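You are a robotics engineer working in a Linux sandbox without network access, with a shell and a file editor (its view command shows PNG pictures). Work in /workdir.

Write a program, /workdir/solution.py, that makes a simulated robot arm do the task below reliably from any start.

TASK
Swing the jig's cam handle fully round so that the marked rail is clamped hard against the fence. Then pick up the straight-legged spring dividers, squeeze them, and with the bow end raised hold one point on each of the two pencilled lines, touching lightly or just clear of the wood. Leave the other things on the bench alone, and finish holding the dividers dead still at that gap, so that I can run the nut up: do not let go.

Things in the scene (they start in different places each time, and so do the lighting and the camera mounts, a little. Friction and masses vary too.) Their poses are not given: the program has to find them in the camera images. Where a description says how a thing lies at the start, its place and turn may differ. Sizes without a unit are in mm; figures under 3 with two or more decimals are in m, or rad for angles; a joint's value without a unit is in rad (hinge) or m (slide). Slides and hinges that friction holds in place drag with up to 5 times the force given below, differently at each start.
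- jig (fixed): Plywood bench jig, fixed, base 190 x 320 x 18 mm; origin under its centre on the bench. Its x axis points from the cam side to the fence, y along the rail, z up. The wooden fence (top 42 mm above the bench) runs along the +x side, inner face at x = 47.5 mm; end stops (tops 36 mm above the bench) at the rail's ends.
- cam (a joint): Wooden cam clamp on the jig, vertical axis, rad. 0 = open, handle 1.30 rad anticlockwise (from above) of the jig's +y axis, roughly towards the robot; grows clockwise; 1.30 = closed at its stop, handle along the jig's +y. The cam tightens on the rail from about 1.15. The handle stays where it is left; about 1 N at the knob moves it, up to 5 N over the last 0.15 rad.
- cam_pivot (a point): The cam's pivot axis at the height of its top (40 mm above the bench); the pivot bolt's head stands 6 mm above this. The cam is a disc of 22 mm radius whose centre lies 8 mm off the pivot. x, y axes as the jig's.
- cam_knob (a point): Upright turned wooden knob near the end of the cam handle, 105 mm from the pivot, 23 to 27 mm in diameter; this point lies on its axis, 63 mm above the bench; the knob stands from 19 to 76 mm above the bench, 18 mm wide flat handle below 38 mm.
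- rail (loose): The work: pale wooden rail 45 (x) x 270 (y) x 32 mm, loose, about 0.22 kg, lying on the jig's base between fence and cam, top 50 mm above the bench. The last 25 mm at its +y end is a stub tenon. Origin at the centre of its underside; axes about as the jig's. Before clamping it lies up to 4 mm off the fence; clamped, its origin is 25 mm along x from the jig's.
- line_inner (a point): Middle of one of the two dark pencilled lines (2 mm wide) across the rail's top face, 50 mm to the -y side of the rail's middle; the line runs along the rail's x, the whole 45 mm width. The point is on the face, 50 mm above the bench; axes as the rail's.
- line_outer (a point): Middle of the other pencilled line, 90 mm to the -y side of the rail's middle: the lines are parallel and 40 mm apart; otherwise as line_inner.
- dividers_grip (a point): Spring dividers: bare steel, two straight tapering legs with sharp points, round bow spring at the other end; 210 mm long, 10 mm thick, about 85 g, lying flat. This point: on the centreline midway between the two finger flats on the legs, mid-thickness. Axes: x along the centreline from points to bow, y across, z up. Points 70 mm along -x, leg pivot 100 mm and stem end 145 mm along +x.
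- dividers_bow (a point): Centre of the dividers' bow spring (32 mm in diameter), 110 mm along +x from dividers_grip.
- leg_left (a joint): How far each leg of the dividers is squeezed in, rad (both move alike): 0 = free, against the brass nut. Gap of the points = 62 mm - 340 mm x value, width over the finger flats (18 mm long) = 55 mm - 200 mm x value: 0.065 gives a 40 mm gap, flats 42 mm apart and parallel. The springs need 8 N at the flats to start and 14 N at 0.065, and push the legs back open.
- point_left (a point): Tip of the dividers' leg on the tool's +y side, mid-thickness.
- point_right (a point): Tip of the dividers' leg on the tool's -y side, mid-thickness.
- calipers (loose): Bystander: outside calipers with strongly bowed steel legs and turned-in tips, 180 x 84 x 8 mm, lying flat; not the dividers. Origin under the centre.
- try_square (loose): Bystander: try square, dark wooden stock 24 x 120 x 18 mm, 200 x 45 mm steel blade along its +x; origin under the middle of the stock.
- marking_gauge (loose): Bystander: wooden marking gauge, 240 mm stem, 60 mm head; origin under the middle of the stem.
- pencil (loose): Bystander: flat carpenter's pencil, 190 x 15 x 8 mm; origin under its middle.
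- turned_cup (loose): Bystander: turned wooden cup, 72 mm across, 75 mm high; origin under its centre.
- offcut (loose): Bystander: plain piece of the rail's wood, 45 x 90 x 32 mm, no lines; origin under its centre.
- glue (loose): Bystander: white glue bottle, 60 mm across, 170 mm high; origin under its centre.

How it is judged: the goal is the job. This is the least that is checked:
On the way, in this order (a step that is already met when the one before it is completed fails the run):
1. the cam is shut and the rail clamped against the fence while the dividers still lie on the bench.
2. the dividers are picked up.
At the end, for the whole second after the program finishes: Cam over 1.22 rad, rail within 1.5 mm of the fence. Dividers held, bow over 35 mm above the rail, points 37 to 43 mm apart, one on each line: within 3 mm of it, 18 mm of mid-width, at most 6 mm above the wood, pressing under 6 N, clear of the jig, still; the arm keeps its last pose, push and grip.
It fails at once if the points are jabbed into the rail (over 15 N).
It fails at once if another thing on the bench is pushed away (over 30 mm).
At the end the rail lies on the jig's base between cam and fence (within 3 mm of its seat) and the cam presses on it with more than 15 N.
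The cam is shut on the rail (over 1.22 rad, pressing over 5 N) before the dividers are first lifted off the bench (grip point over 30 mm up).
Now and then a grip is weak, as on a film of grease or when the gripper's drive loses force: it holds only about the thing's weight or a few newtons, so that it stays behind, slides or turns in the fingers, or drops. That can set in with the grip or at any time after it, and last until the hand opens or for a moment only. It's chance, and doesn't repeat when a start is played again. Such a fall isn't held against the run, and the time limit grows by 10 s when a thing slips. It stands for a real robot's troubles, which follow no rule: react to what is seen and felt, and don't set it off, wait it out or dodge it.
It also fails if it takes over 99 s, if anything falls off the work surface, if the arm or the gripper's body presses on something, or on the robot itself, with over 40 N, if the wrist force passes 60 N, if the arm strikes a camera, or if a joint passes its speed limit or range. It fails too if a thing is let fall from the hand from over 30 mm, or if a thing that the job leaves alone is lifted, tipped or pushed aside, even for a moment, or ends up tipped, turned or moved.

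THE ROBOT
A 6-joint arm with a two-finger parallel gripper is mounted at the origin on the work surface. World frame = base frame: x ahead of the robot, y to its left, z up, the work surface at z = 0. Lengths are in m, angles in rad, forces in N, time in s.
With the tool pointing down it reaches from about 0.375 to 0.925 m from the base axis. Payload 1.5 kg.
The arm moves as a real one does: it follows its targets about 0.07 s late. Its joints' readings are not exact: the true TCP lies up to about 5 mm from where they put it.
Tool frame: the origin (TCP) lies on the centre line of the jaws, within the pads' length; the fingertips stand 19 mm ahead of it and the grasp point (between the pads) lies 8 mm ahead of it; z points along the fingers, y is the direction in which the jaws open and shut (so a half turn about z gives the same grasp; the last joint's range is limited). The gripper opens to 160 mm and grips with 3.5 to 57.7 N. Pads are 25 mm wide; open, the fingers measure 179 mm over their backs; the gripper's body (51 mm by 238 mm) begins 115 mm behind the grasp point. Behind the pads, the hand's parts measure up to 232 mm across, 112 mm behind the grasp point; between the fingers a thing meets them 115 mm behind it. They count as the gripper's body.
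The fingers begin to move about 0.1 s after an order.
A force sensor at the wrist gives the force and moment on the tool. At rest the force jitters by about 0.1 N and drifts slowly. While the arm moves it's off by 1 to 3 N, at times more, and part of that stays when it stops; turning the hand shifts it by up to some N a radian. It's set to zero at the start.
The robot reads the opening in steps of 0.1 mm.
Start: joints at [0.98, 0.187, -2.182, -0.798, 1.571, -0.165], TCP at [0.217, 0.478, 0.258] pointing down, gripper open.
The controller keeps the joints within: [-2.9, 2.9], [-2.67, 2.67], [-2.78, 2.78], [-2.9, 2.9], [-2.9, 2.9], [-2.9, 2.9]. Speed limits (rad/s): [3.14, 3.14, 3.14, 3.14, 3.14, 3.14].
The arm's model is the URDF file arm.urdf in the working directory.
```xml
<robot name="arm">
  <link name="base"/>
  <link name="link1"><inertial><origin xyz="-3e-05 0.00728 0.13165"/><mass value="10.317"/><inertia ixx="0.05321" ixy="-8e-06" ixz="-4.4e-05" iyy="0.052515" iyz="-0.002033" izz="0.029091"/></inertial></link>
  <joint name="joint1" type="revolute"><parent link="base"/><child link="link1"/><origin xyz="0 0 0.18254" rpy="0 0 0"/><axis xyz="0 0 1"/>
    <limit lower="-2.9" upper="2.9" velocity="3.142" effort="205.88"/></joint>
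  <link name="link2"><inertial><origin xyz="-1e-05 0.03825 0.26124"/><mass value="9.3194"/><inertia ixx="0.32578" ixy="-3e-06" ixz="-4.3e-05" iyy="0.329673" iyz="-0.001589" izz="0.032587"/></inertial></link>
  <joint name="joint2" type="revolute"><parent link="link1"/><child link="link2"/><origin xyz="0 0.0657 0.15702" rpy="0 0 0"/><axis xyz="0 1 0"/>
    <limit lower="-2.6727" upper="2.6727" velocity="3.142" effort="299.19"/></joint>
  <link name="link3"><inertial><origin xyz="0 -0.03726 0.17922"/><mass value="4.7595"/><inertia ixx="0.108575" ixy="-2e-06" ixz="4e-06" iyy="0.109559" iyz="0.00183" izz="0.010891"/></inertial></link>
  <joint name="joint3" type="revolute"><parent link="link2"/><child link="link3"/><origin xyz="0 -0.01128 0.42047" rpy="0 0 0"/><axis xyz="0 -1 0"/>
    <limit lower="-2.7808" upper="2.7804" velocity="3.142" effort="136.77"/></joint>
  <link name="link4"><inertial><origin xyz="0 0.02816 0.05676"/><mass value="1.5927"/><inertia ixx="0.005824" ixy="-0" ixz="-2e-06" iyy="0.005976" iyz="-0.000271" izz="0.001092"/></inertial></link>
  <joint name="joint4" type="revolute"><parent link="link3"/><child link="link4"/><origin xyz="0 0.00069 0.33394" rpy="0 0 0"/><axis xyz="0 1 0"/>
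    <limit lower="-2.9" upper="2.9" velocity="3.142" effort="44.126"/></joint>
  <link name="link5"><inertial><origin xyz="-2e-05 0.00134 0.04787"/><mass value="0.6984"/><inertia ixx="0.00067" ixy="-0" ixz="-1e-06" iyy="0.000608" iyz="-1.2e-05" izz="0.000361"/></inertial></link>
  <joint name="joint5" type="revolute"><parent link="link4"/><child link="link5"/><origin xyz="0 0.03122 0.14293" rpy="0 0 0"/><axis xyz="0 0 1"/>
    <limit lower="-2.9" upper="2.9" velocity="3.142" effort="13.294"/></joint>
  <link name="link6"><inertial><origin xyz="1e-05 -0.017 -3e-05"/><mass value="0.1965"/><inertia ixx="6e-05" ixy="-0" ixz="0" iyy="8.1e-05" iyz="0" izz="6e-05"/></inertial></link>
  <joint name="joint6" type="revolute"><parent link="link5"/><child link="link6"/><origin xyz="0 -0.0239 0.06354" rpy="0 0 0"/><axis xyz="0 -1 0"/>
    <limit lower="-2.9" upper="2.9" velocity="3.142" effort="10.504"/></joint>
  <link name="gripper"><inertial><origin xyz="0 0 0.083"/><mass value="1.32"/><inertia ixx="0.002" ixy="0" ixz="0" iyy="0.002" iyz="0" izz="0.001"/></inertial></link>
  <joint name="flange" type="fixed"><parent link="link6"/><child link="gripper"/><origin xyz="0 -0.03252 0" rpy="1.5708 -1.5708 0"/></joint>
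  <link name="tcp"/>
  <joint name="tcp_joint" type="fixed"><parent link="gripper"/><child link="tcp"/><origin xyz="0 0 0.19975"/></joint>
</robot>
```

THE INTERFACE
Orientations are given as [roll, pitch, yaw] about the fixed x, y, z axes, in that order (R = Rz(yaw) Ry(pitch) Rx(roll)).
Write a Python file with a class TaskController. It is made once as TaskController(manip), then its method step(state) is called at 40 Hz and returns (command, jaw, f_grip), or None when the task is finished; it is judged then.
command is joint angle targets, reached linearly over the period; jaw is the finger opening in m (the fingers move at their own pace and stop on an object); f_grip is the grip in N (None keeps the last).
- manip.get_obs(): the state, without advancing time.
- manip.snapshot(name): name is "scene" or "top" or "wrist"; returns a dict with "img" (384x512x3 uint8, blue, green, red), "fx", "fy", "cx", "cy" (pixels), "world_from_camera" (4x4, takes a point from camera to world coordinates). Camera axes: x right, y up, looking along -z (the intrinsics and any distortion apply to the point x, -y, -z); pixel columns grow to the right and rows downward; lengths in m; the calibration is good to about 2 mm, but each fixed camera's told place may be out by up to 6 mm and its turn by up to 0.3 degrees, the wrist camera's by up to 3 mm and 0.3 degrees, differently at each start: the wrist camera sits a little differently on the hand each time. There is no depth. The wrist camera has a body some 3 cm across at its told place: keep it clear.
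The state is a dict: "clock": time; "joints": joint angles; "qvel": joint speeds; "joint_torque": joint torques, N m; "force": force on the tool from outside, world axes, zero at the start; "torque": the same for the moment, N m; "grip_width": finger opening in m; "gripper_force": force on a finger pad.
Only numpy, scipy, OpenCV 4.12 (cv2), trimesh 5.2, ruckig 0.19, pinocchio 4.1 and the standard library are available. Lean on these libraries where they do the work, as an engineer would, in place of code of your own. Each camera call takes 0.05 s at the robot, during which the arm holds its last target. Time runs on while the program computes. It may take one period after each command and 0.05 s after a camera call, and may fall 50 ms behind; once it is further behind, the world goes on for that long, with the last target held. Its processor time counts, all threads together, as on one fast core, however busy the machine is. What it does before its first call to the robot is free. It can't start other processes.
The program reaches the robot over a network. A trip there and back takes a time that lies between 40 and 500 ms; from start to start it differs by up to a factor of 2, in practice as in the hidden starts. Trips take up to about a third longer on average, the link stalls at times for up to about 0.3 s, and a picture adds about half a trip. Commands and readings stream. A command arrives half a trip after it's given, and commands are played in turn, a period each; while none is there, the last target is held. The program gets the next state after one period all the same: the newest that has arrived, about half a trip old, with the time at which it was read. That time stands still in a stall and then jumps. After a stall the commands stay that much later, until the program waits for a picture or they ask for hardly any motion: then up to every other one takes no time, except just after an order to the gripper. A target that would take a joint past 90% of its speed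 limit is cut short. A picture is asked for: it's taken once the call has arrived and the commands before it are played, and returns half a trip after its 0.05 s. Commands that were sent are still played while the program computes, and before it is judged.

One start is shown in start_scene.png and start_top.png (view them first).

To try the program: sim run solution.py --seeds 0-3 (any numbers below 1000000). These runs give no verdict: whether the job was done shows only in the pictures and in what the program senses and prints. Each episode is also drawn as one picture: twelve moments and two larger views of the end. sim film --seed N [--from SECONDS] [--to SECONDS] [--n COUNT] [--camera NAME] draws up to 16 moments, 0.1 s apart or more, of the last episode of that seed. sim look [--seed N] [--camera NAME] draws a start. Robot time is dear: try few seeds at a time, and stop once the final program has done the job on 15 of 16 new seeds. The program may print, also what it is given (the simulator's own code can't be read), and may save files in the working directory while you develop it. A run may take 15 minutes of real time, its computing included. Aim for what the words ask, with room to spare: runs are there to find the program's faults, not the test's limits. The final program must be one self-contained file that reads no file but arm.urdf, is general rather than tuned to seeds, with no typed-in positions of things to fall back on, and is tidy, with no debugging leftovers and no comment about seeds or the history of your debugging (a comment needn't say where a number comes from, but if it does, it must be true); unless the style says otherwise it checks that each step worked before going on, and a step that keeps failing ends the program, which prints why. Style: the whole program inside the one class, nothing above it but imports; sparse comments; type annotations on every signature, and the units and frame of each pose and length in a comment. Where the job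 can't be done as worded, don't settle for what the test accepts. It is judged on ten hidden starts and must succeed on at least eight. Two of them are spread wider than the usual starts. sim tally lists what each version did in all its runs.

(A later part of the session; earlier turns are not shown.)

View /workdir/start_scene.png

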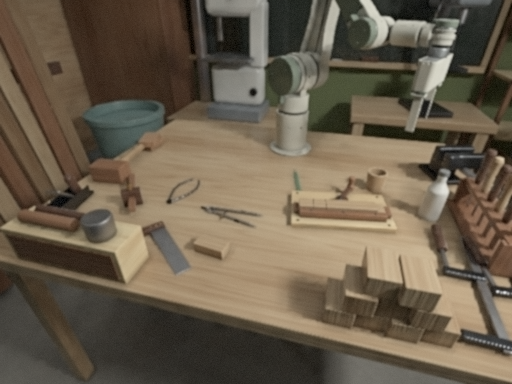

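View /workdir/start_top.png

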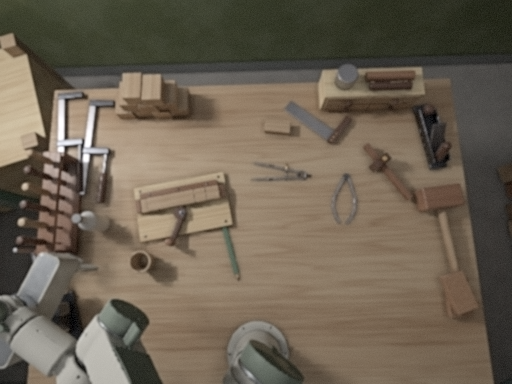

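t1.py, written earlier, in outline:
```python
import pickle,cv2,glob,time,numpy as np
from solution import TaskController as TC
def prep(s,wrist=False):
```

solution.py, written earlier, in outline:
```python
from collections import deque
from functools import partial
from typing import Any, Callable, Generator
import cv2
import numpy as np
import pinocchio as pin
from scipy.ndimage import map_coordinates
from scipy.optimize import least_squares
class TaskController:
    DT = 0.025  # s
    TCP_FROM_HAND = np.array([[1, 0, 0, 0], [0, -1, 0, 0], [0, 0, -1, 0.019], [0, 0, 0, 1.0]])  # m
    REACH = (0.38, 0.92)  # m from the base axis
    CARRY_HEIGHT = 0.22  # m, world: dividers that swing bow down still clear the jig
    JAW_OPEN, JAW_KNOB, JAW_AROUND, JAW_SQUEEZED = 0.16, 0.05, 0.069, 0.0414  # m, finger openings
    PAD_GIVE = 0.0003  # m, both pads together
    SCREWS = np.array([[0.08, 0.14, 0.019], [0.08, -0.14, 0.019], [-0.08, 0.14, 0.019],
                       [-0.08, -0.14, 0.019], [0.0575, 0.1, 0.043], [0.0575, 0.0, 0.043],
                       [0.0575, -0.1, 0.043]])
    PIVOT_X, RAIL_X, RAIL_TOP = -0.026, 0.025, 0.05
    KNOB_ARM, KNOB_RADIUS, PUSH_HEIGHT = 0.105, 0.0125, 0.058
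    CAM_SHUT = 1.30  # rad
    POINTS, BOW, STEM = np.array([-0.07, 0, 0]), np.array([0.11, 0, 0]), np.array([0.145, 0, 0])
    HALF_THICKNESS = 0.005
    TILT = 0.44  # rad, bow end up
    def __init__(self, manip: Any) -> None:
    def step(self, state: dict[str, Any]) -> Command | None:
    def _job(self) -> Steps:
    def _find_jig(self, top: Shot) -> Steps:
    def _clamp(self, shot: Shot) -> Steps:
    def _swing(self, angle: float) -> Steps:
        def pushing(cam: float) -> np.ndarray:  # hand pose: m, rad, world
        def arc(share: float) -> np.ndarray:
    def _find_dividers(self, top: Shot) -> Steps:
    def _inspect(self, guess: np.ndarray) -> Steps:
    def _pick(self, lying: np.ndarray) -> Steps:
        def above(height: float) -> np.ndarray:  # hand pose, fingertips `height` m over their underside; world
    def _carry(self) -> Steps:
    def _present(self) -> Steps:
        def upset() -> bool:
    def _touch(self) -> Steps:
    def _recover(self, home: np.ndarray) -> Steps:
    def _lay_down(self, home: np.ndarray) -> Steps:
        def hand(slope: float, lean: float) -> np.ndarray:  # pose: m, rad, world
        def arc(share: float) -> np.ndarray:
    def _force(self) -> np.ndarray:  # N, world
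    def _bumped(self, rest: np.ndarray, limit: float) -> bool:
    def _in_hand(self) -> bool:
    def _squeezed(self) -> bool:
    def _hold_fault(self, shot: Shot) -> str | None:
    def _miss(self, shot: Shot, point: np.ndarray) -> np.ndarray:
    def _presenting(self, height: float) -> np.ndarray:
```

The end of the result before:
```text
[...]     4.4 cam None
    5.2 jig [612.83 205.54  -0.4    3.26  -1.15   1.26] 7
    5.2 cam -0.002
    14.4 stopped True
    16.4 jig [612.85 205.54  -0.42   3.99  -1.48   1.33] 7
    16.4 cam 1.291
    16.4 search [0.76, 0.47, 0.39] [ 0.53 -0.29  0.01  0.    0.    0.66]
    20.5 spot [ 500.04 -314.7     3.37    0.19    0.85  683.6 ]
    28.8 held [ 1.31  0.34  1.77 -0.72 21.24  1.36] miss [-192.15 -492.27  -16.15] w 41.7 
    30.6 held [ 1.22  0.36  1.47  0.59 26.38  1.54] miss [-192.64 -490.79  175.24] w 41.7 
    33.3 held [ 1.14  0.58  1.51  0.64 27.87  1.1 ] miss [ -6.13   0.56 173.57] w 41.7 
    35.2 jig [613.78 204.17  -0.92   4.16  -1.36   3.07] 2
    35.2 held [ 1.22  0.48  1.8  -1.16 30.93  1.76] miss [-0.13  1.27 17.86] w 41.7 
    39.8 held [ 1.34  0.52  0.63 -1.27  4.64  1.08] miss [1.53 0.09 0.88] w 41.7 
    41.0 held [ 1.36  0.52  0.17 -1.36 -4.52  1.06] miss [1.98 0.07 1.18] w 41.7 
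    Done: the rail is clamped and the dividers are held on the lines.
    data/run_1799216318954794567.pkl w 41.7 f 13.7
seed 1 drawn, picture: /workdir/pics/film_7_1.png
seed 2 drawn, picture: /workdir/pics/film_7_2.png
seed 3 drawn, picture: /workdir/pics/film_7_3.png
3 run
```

```bash
cd /workdir; cat > t8.py <<'E'
from t1 import *
out=[]
F=sorted(glob.glob('data/run_*'))
for f,ids in ((F[0],(1,2)),(F[2],(1,4))):
    d=pickle.load(open(f,'rb'))
    for i in ids:
        s=d['shots'][i]; s['camera']=s['hand']@d['mount']; c._add_layers(s); c.jig=d['shots'][4]['jig']; a=c._cam_angle(s)
        im=draw(s,c._placed(c._handle(a or 0),c._stroke([0.03, 0, 0.034], [0.085, 0, 0.034], 0.009, 20)))[200:680,150:800]
        L=s['red']-np.log(s['luma']); L=cv2.resize(np.clip((L-L.mean())*100+100,0,255).astype(np.uint8),None,fx=2,fy=2)[200:680,150:800]
        R=cv2.resize(np.clip(s['red']*150,0,255).astype(np.uint8),None,fx=2,fy=2)[200:680,150:800]
        out.append(np.hstack([im,np.dstack([L]*3),np.dstack([R]*3)]))
cv2.imwrite('m.png',np.vstack(out))
E
python t8.py
```

View /workdir/m.png

View /workdir/pics/film_7_3.png

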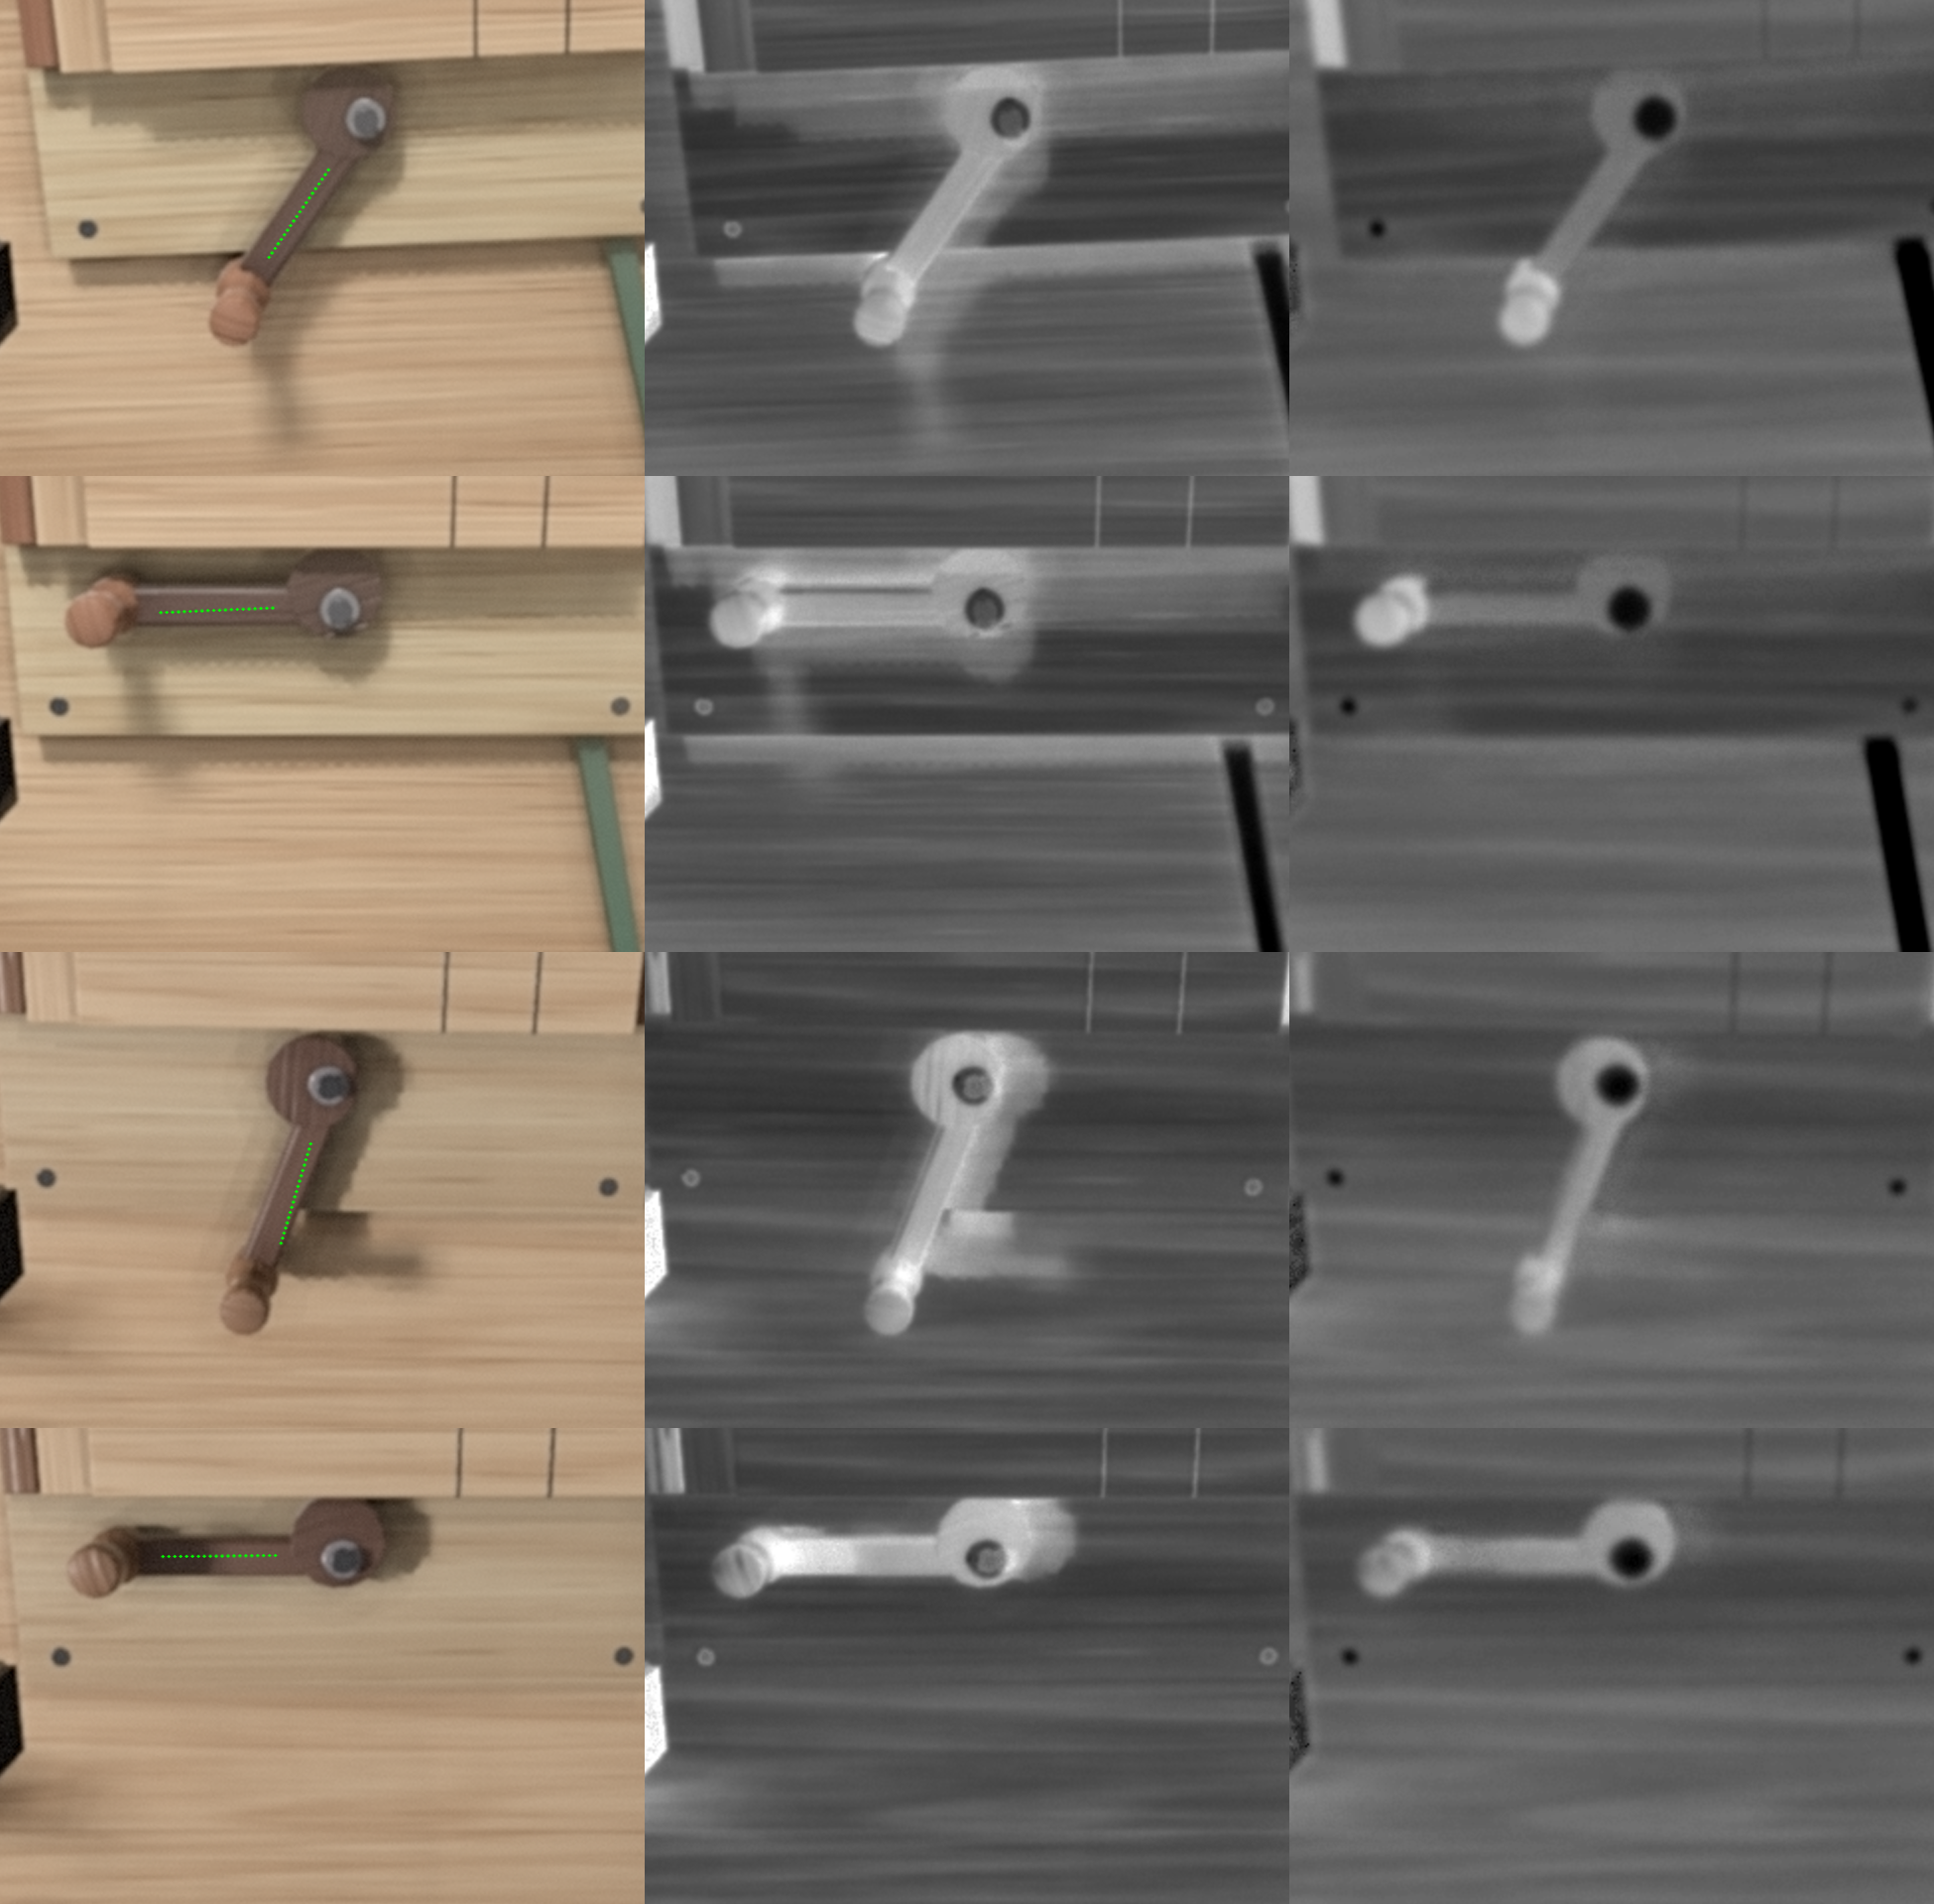

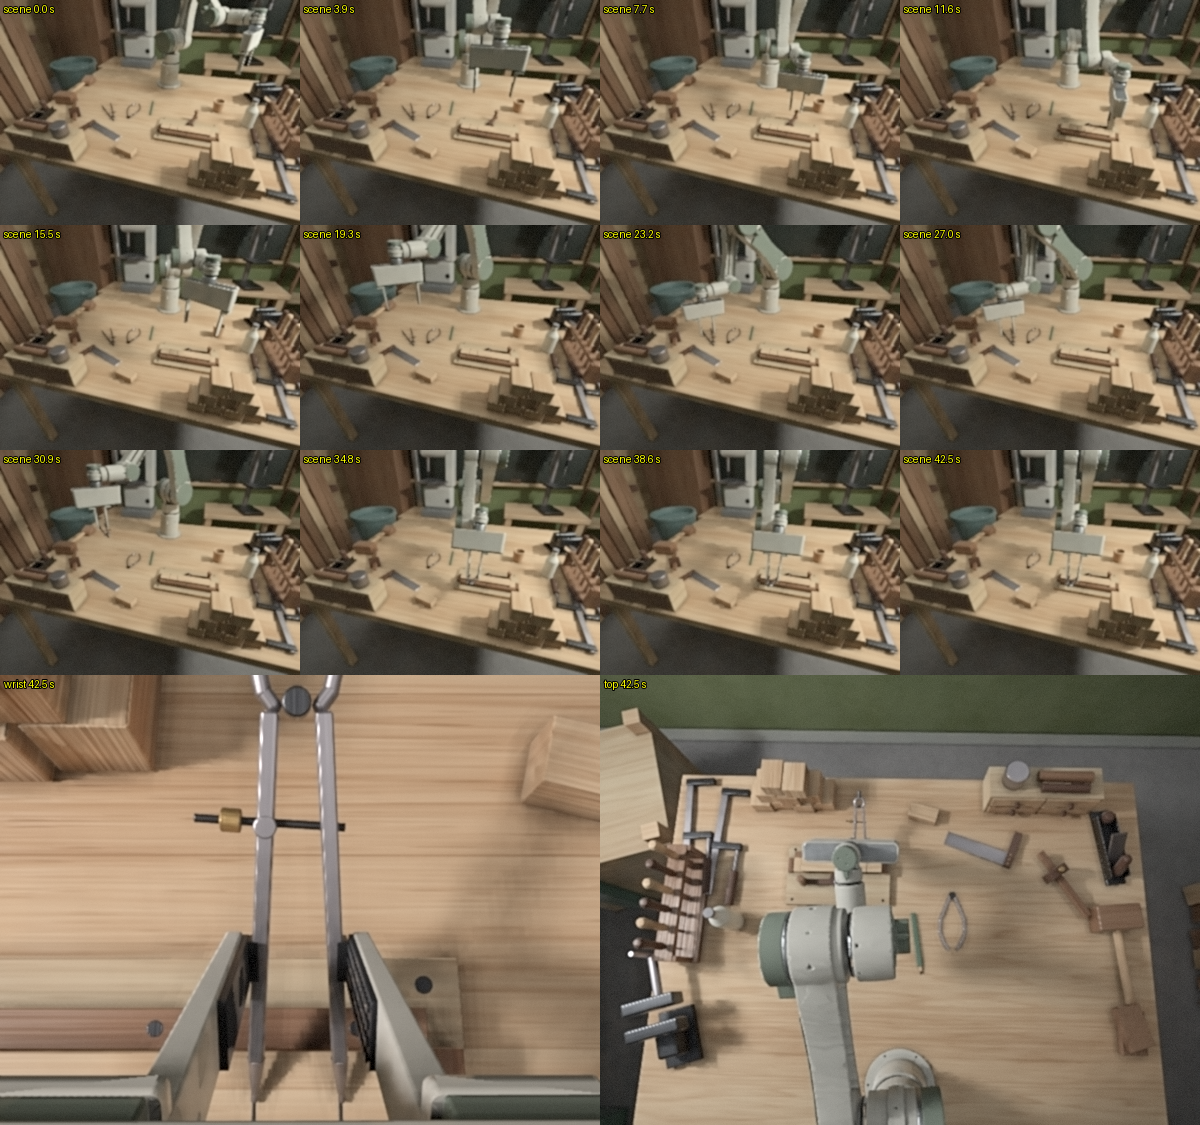

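```bash
cd /workdir; cat > lg.py <<'E'
import pickle,glob,sys,numpy as np
from solution import TaskController as TC
np.set_printoptions(precision=1,suppress=True,linewidth=170)
c=TC(None)
f=sorted(glob.glob('data/run_*'))[int(sys.argv[1])]; d=pickle.load(open(f,'rb'))
for l in [l for l in d['log'] if float(sys.argv[2])<l['clock']<float(sys.argv[3])][::int(sys.argv[4])]:
    print('%.2f'%l['clock'],l['tag'],(l['target'][:3]*1e3),(c._hand(l['joints'])[:3,3]*1e3),l['force'],'%.1f %.1f'%(l['grip_width']*1e3,l['gripper_force']))
E
python lg.py 2 22.5 27.5 5; python lg.py 2 10.5 13.5 5;  python lg.py 2 36 42.5 6; python - <<'E'
import pickle,glob,cv2,numpy as np
d=pickle.load(open(sorted(glob.glob('data/start*'))[0],'rb'))
a=cv2.resize(d['top']['img'][60:140,100:200],None,fx=8,fy=8,interpolation=cv2.INTER_CUBIC); b=cv2.resize(d['scene']['img'][230:358,310:470],None,fx=5,fy=5,interpolation=cv2.INTER_CUBIC)
cv2.imwrite('m.png',np.hstack([a,b]))
E
```

View /workdir/m.png

```text
22.52 pick/move [ 500.1 -314.7   21.6] [ 500.3 -314.8   23.8] [ 0.2 -0.2  0. ] 69.0 0.0
22.65 pick/move [ 500.1 -314.7   16. ] [ 500.3 -314.8   23.8] [ 0.1 -0.2 -0. ] 69.0 0.0
22.77 pick/move [ 500.1 -314.8    9.6] [ 500.6 -315.    22.6] [0.7 0.3 0.4] 69.0 0.0
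22.89 pick/move [ 500.1 -314.8    6.2] [ 499.8 -314.4   16.1] [-0.6  0.1 -0.1] 69.0 0.0
23.02 pick/move [ 500.1 -314.8    5.9] [ 499.3 -314.2    8.4] [ 0.7 -0.2 -1.1] 69.0 0.0
23.15 pick/move [ 500.1 -314.8    5.4] [ 499.3 -314.1    4.8] [ 0.1  0.  -0.9] 69.0 0.0
23.27 pick/move [ 500.1 -314.8    4.1] [ 500.  -314.7    5.4] [ 0.5 -0.  -0.1] 69.0 0.0
23.40 pick/move [ 500.1 -314.8    2.3] [ 500.2 -314.8    5.5] [ 0.3 -0.3 -0.4] 69.0 0.0
23.52 pick/move [ 500.  -314.8    0.8] [ 500.5 -315.2    4.7] [ 0.1  0.1 -0.4] 69.0 0.0
23.65 pick/move [ 500.  -314.8    0.1] [ 500.1 -314.8    2.3] [ 0.4  0.1 -0.2] 69.0 0.0
23.77 pick/settle [ 500.  -314.8    0.1] [ 500.2 -314.9    2. ] [-11.2   9.5  19.8] 68.8 9.9
23.90 pick/settle [ 500.  -314.8    0.1] [ 500.3 -315.     1.9] [-13.7  11.7  24.1] 68.8 12.1
24.02 pick/settle [ 500.  -314.8    0.1] [ 500.3 -315.     1.9] [-13.7  11.8  23.9] 68.8 12.0
24.15 pick/settle [ 500.  -314.8    0.1] [ 500.3 -315.     1.9] [-13.8  11.7  23.8] 68.8 12.0
24.27 pick/settle [ 500.  -314.8    0.1] [ 500.3 -315.     1.9] [-13.9  11.7  23.7] 68.8 12.0
24.40 pick/settle [ 500.  -314.8    0.1] [ 500.3 -315.     1.9] [-13.9  11.7  23.8] 68.8 12.0
24.52 pick/settle [ 500.  -314.8    0.1] [ 500.3 -315.     1.9] [-13.8  11.7  23.9] 68.8 12.0
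24.65 pick/settle [ 500.  -314.8    0.1] [ 500.3 -315.     1.9] [-13.7  11.8  23.8] 68.8 12.0
24.77 pick/settle [ 500.  -314.8    0.1] [ 500.3 -315.     1.9] [-13.7  11.6  23.9] 68.8 12.0
24.90 pick/settle [ 500.  -314.8    0.1] [ 500.3 -315.     1.9] [-13.8  11.8  23.9] 68.8 12.0
25.02 pick/move [ 500.  -314.8    0.5] [ 500.3 -315.     1.9] [-13.8  11.7  23.9] 68.8 12.0
25.14 pick/move [ 500.  -314.8    1.3] [ 500.3 -315.     1.9] [-13.9  11.6  23.9] 68.8 12.0
25.27 pick/settle [ 500.  -314.8    1.3] [ 500.3 -315.     1.9] [-12.8  10.9  21.7] 68.8 10.9
25.39 pick/settle [ 500.  -314.8    1.3] [ 500.2 -314.9    2. ] [-9.2  7.8 14.9] 68.8 7.5
25.52 pick/settle [ 500.  -314.8    1.3] [ 500.2 -314.9    2. ] [-9.1  7.7 15.1] 68.8 7.6
25.64 pick/settle [ 500.  -314.8    1.3] [ 500.2 -314.9    2. ] [-9.2  7.8 15. ] 68.8 7.6
25.77 pick/settle [ 500.  -314.8    1.3] [ 500.2 -314.9    2. ] [-9.   7.7 15.1] 68.8 7.6
25.89 pick/settle [ 500.  -314.8    1.3] [ 500.2 -314.9    2. ] [-9.3  7.9 15.1] 68.8 7.6
26.02 pick/settle [ 500.  -314.8    1.3] [ 500.2 -314.9    2. ] [-9.3  7.7 15. ] 68.8 7.6
26.14 pick/settle [ 500.  -314.8    1.3] [ 500.2 -314.9    2. ] [-9.3  7.7 14.9] 68.8 7.6
26.26 pick/settle [ 500.  -314.8    1.3] [ 500.2 -314.9    2. ] [-9.2  7.9 15.2] 68.8 7.6
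26.39 pick/settle [ 500.  -314.8    1.3] [ 500.2 -314.9    2. ] [-9.3  7.8 15. ] 68.8 7.6
26.52 pick/move [ 500.  -314.8    1.7] [ 500.2 -314.9    2. ] [-9.3  7.8 15.1] 68.8 7.6
26.64 pick/move [ 500.  -314.8    2.5] [ 500.2 -314.9    2. ] [-9.3  7.9 15. ] 68.8 7.6
26.77 pick/settle [ 500.  -314.8    2.5] [ 500.2 -314.9    2.1] [-5.9  4.9  9.2] 68.8 4.7
26.90 pick/settle [ 500.  -314.8    2.5] [ 500.3 -315.     2.2] [ 0.1 -0.2 -0.4] 69.0 0.0
27.02 pick/settle [ 500.  -314.8    2.5] [ 500.2 -315.1    2.2] [ 0.  -0.4 -0.1] 69.0 0.2
27.15 pick/settle [ 500.  -314.8    2.5] [ 500.1 -314.9    2.3] [ 0.1 -0.2 -0.3] 69.0 0.0
27.27 pick/hold [ 500.  -314.8    2.5] [ 500.1 -314.9    2.4] [-0.2 -0.2 -0.3] 69.0 0.0
27.39 pick/hold [ 500.  -314.8    2.5] [ 500.2 -314.9    2.5] [-0.1 -0.1 -0.4] 69.0 0.0
10.51 clamp/swing [594.9 310.7  57.9] [592.2 311.   56.6] [-4.5 -1.1  1.8] 50.0 2.0
10.64 clamp/swing [594.9 310.7  57.9] [593.1 310.9  56.6] [-4.6 -0.9 -0.4] 50.0 2.0
10.78 clamp/swing [594.9 310.7  57.9] [593.3 310.9  56.7] [-4.6 -0.6 -1.5] 50.0 2.2
10.90 clamp/swing [594.9 310.7  57.9] [593.5 310.9  56.7] [-4.6 -0.4 -2.2] 50.0 2.2
11.03 clamp/swing [594.9 310.7  57.9] [593.6 311.   56.8] [-4.6  0.2 -3. ] 50.0 2.2
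11.15 clamp/swing [594.9 310.7  57.9] [593.7 311.   56.8] [-4.8  0.4 -3.2] 50.0 2.4
11.28 clamp/swing [595.1 310.7  57.9] [593.8 311.   56.8] [-5.   0.8 -4.3] 50.0 2.3
11.38 clamp/swing [595.7 310.7  57.9] [593.8 311.   56.8] [-5.3  1.1 -4.5] 50.0 2.4
11.52 clamp/swing [596.2 310.6  57.9] [594.1 310.9  56.9] [-5.   1.2 -5.8] 50.0 2.3
11.65 clamp/swing [596.7 310.6  57.9] [595.1 310.7  57.4] [-5.   0.4 -5.4] 50.0 2.6
11.77 clamp/swing [597.2 310.5  57.9] [595.5 310.6  57.5] [-5.6  0.3 -5.6] 50.0 2.4
11.90 clamp/swing [597.8 310.5  57.9] [596.1 310.6  57.6] [-5.5  0.5 -5.8] 50.0 2.7
12.03 clamp/swing [598.3 310.4  57.9] [596.6 310.5  57.6] [-5.8  0.4 -5.7] 50.0 2.8
12.15 clamp/swing [598.8 310.4  57.9] [597.1 310.5  57.6] [-5.8  0.4 -5.7] 50.0 2.8
12.28 clamp/swing [599.3 310.3  57.9] [597.6 310.4  57.6] [-5.7  0.5 -5.3] 50.0 2.8
12.40 clamp/swing [599.9 310.2  57.9] [598.1 310.4  57.6] [-6.2  0.4 -4.4] 50.0 2.8
12.53 clamp/swing [600.4 310.2  57.9] [598.6 310.3  57.6] [-6.3  0.4 -5. ] 50.0 3.0
12.65 clamp/swing [600.9 310.1  57.9] [599.1 310.2  57.6] [-6.   0.1 -5. ] 50.0 2.8
12.77 clamp/swing [601.4 310.   57.9] [599.6 310.2  57.6] [-6.2  0.3 -5.2] 50.0 2.9
12.90 clamp/swing [602.  310.   57.9] [600.1 310.1  57.6] [-6.7  0.6 -4.4] 50.0 3.2
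12.99 clamp/swing [602.5 309.9  57.9] [600.5 310.1  57.6] [-6.7  0.4 -4.4] 50.0 3.2
13.15 clamp/swing [603.  309.8  57.9] [600.8 310.   57.5] [-9.2 -0.7 -1.6] 50.0 4.5
13.28 clamp/swing [603.5 309.7  57.9] [600.8 309.9  57.4] [-11.9  -2.    0.7] 50.2 5.6
13.40 clamp/swing [603.5 309.7  57.9] [600.9 309.8  57.3] [-14.3  -2.6   3.6] 50.2 7.0
36.01 present/touch [701.9 133.   86.6] [701.6 133.3  86. ] [ 0.1 -0.1 -1.2] 41.7 13.7
36.16 present/touch [701.9 133.   86.6] [701.8 133.2  86.2] [-0.2 -0.2 -1.2] 41.7 13.7
36.30 present/touch [701.9 133.   86.5] [701.8 133.1  86.3] [-0.1  0.  -1. ] 41.7 13.7
36.46 present/touch [701.9 133.   85. ] [701.8 133.   86.3] [-0.4 -0.2 -1. ] 41.7 13.7
36.61 present/touch [701.9 133.   84.6] [702.1 133.1  86.5] [-0.4 -0.1 -0.6] 41.7 13.7
36.75 present/touch [701.9 133.   84.6] [702.  133.   84.9] [-0.1 -0.4 -1.5] 41.7 13.7
36.91 present/touch [701.9 133.   84.6] [702.  133.   84.7] [-0.1 -0.3 -0.8] 41.7 13.7
37.05 present/touch [701.9 133.   84.5] [702.  133.   84.7] [ 0.  -0.3 -0.9] 41.7 13.7
37.21 present/touch [701.9 133.   83.4] [702.  133.   84.7] [ 0.2 -0.1 -1. ] 41.7 13.7
37.35 present/touch [701.9 133.   83.1] [702.1 133.1  84.6] [ 0.2 -0.1 -0.4] 41.7 13.7
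37.51 present/touch [701.9 133.   83.1] [701.8 133.   82.9] [ 0.4 -0.1 -1. ] 41.7 13.7
37.66 present/touch [701.9 133.   83.1] [701.9 133.   83. ] [ 0.4 -0.3 -0.9] 41.7 13.7
37.80 present/touch [701.9 133.   83. ] [701.9 133.   83. ] [ 0.  -0.2 -0.8] 41.7 13.7
37.96 present/touch [701.9 133.1  81.9] [701.9 133.   82.9] [ 0.1 -0.2 -1.2] 41.7 13.7
38.10 present/touch [701.9 133.1  81.6] [702. 133.  83.] [-0.1 -0.1 -1.1] 41.7 13.7
38.25 present/touch [701.9 133.1  81.6] [702.  133.   81.7] [-0.  -0.4 -0.9] 41.7 13.7
38.40 present/touch [701.9 133.1  81.6] [702.  133.   81.6] [ 0.1 -0.4 -1. ] 41.7 13.7
38.55 present/touch [701.9 133.1  81.5] [702.  133.   81.6] [ 0.2 -0.5 -0.8] 41.7 13.7
38.71 present/touch [701.9 133.1  80.4] [702.  133.   81.6] [ 0.3 -0.5 -1. ] 41.7 13.7
38.86 present/touch [701.9 133.1  80.1] [702.1 133.1  81.5] [ 0.1 -0.5 -0.7] 41.7 13.7
39.00 present/touch [701.9 133.1  80.1] [702.  133.   80.1] [-0.  -0.3 -0.4] 41.7 13.7
39.15 present/touch [701.9 133.1  80.1] [702.  133.1  80.1] [ 0.  -0.1  0. ] 41.7 13.7
39.31 present/look [701.9 133.1  80.1] [702.  133.1  80.1] [ 0.1 -0.2 -0. ] 41.7 13.7
39.46 present/look [701.9 133.1  80.1] [702.  133.1  80.1] [ 0.1 -0.1 -0.1] 41.7 13.7
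39.87 present/move [701.9 133.1  80.5] [702.  133.1  80.1] [ 0.1 -0.  -0.1] 41.7 13.7
40.03 present/move [701.9 133.1  81.3] [702.  133.1  80.1] [ 0.1 -0.1  0.2] 41.7 13.7
40.18 present/settle [701.9 133.1  81.4] [702.1 133.1  80.7] [-0.1 -0.4 -1. ] 41.7 13.7
40.33 present/settle [701.9 133.1  81.4] [702.2 133.1  81.5] [ 0.  0. -1.] 41.7 13.7
40.48 present/settle [701.9 133.1  81.4] [702.  133.   81.3] [-0.1 -0.5 -1. ] 41.7 13.7
40.63 present/look [701.9 133.1  81.4] [701.9 133.   81.2] [-0.2 -0.4 -1. ] 41.7 13.7
```

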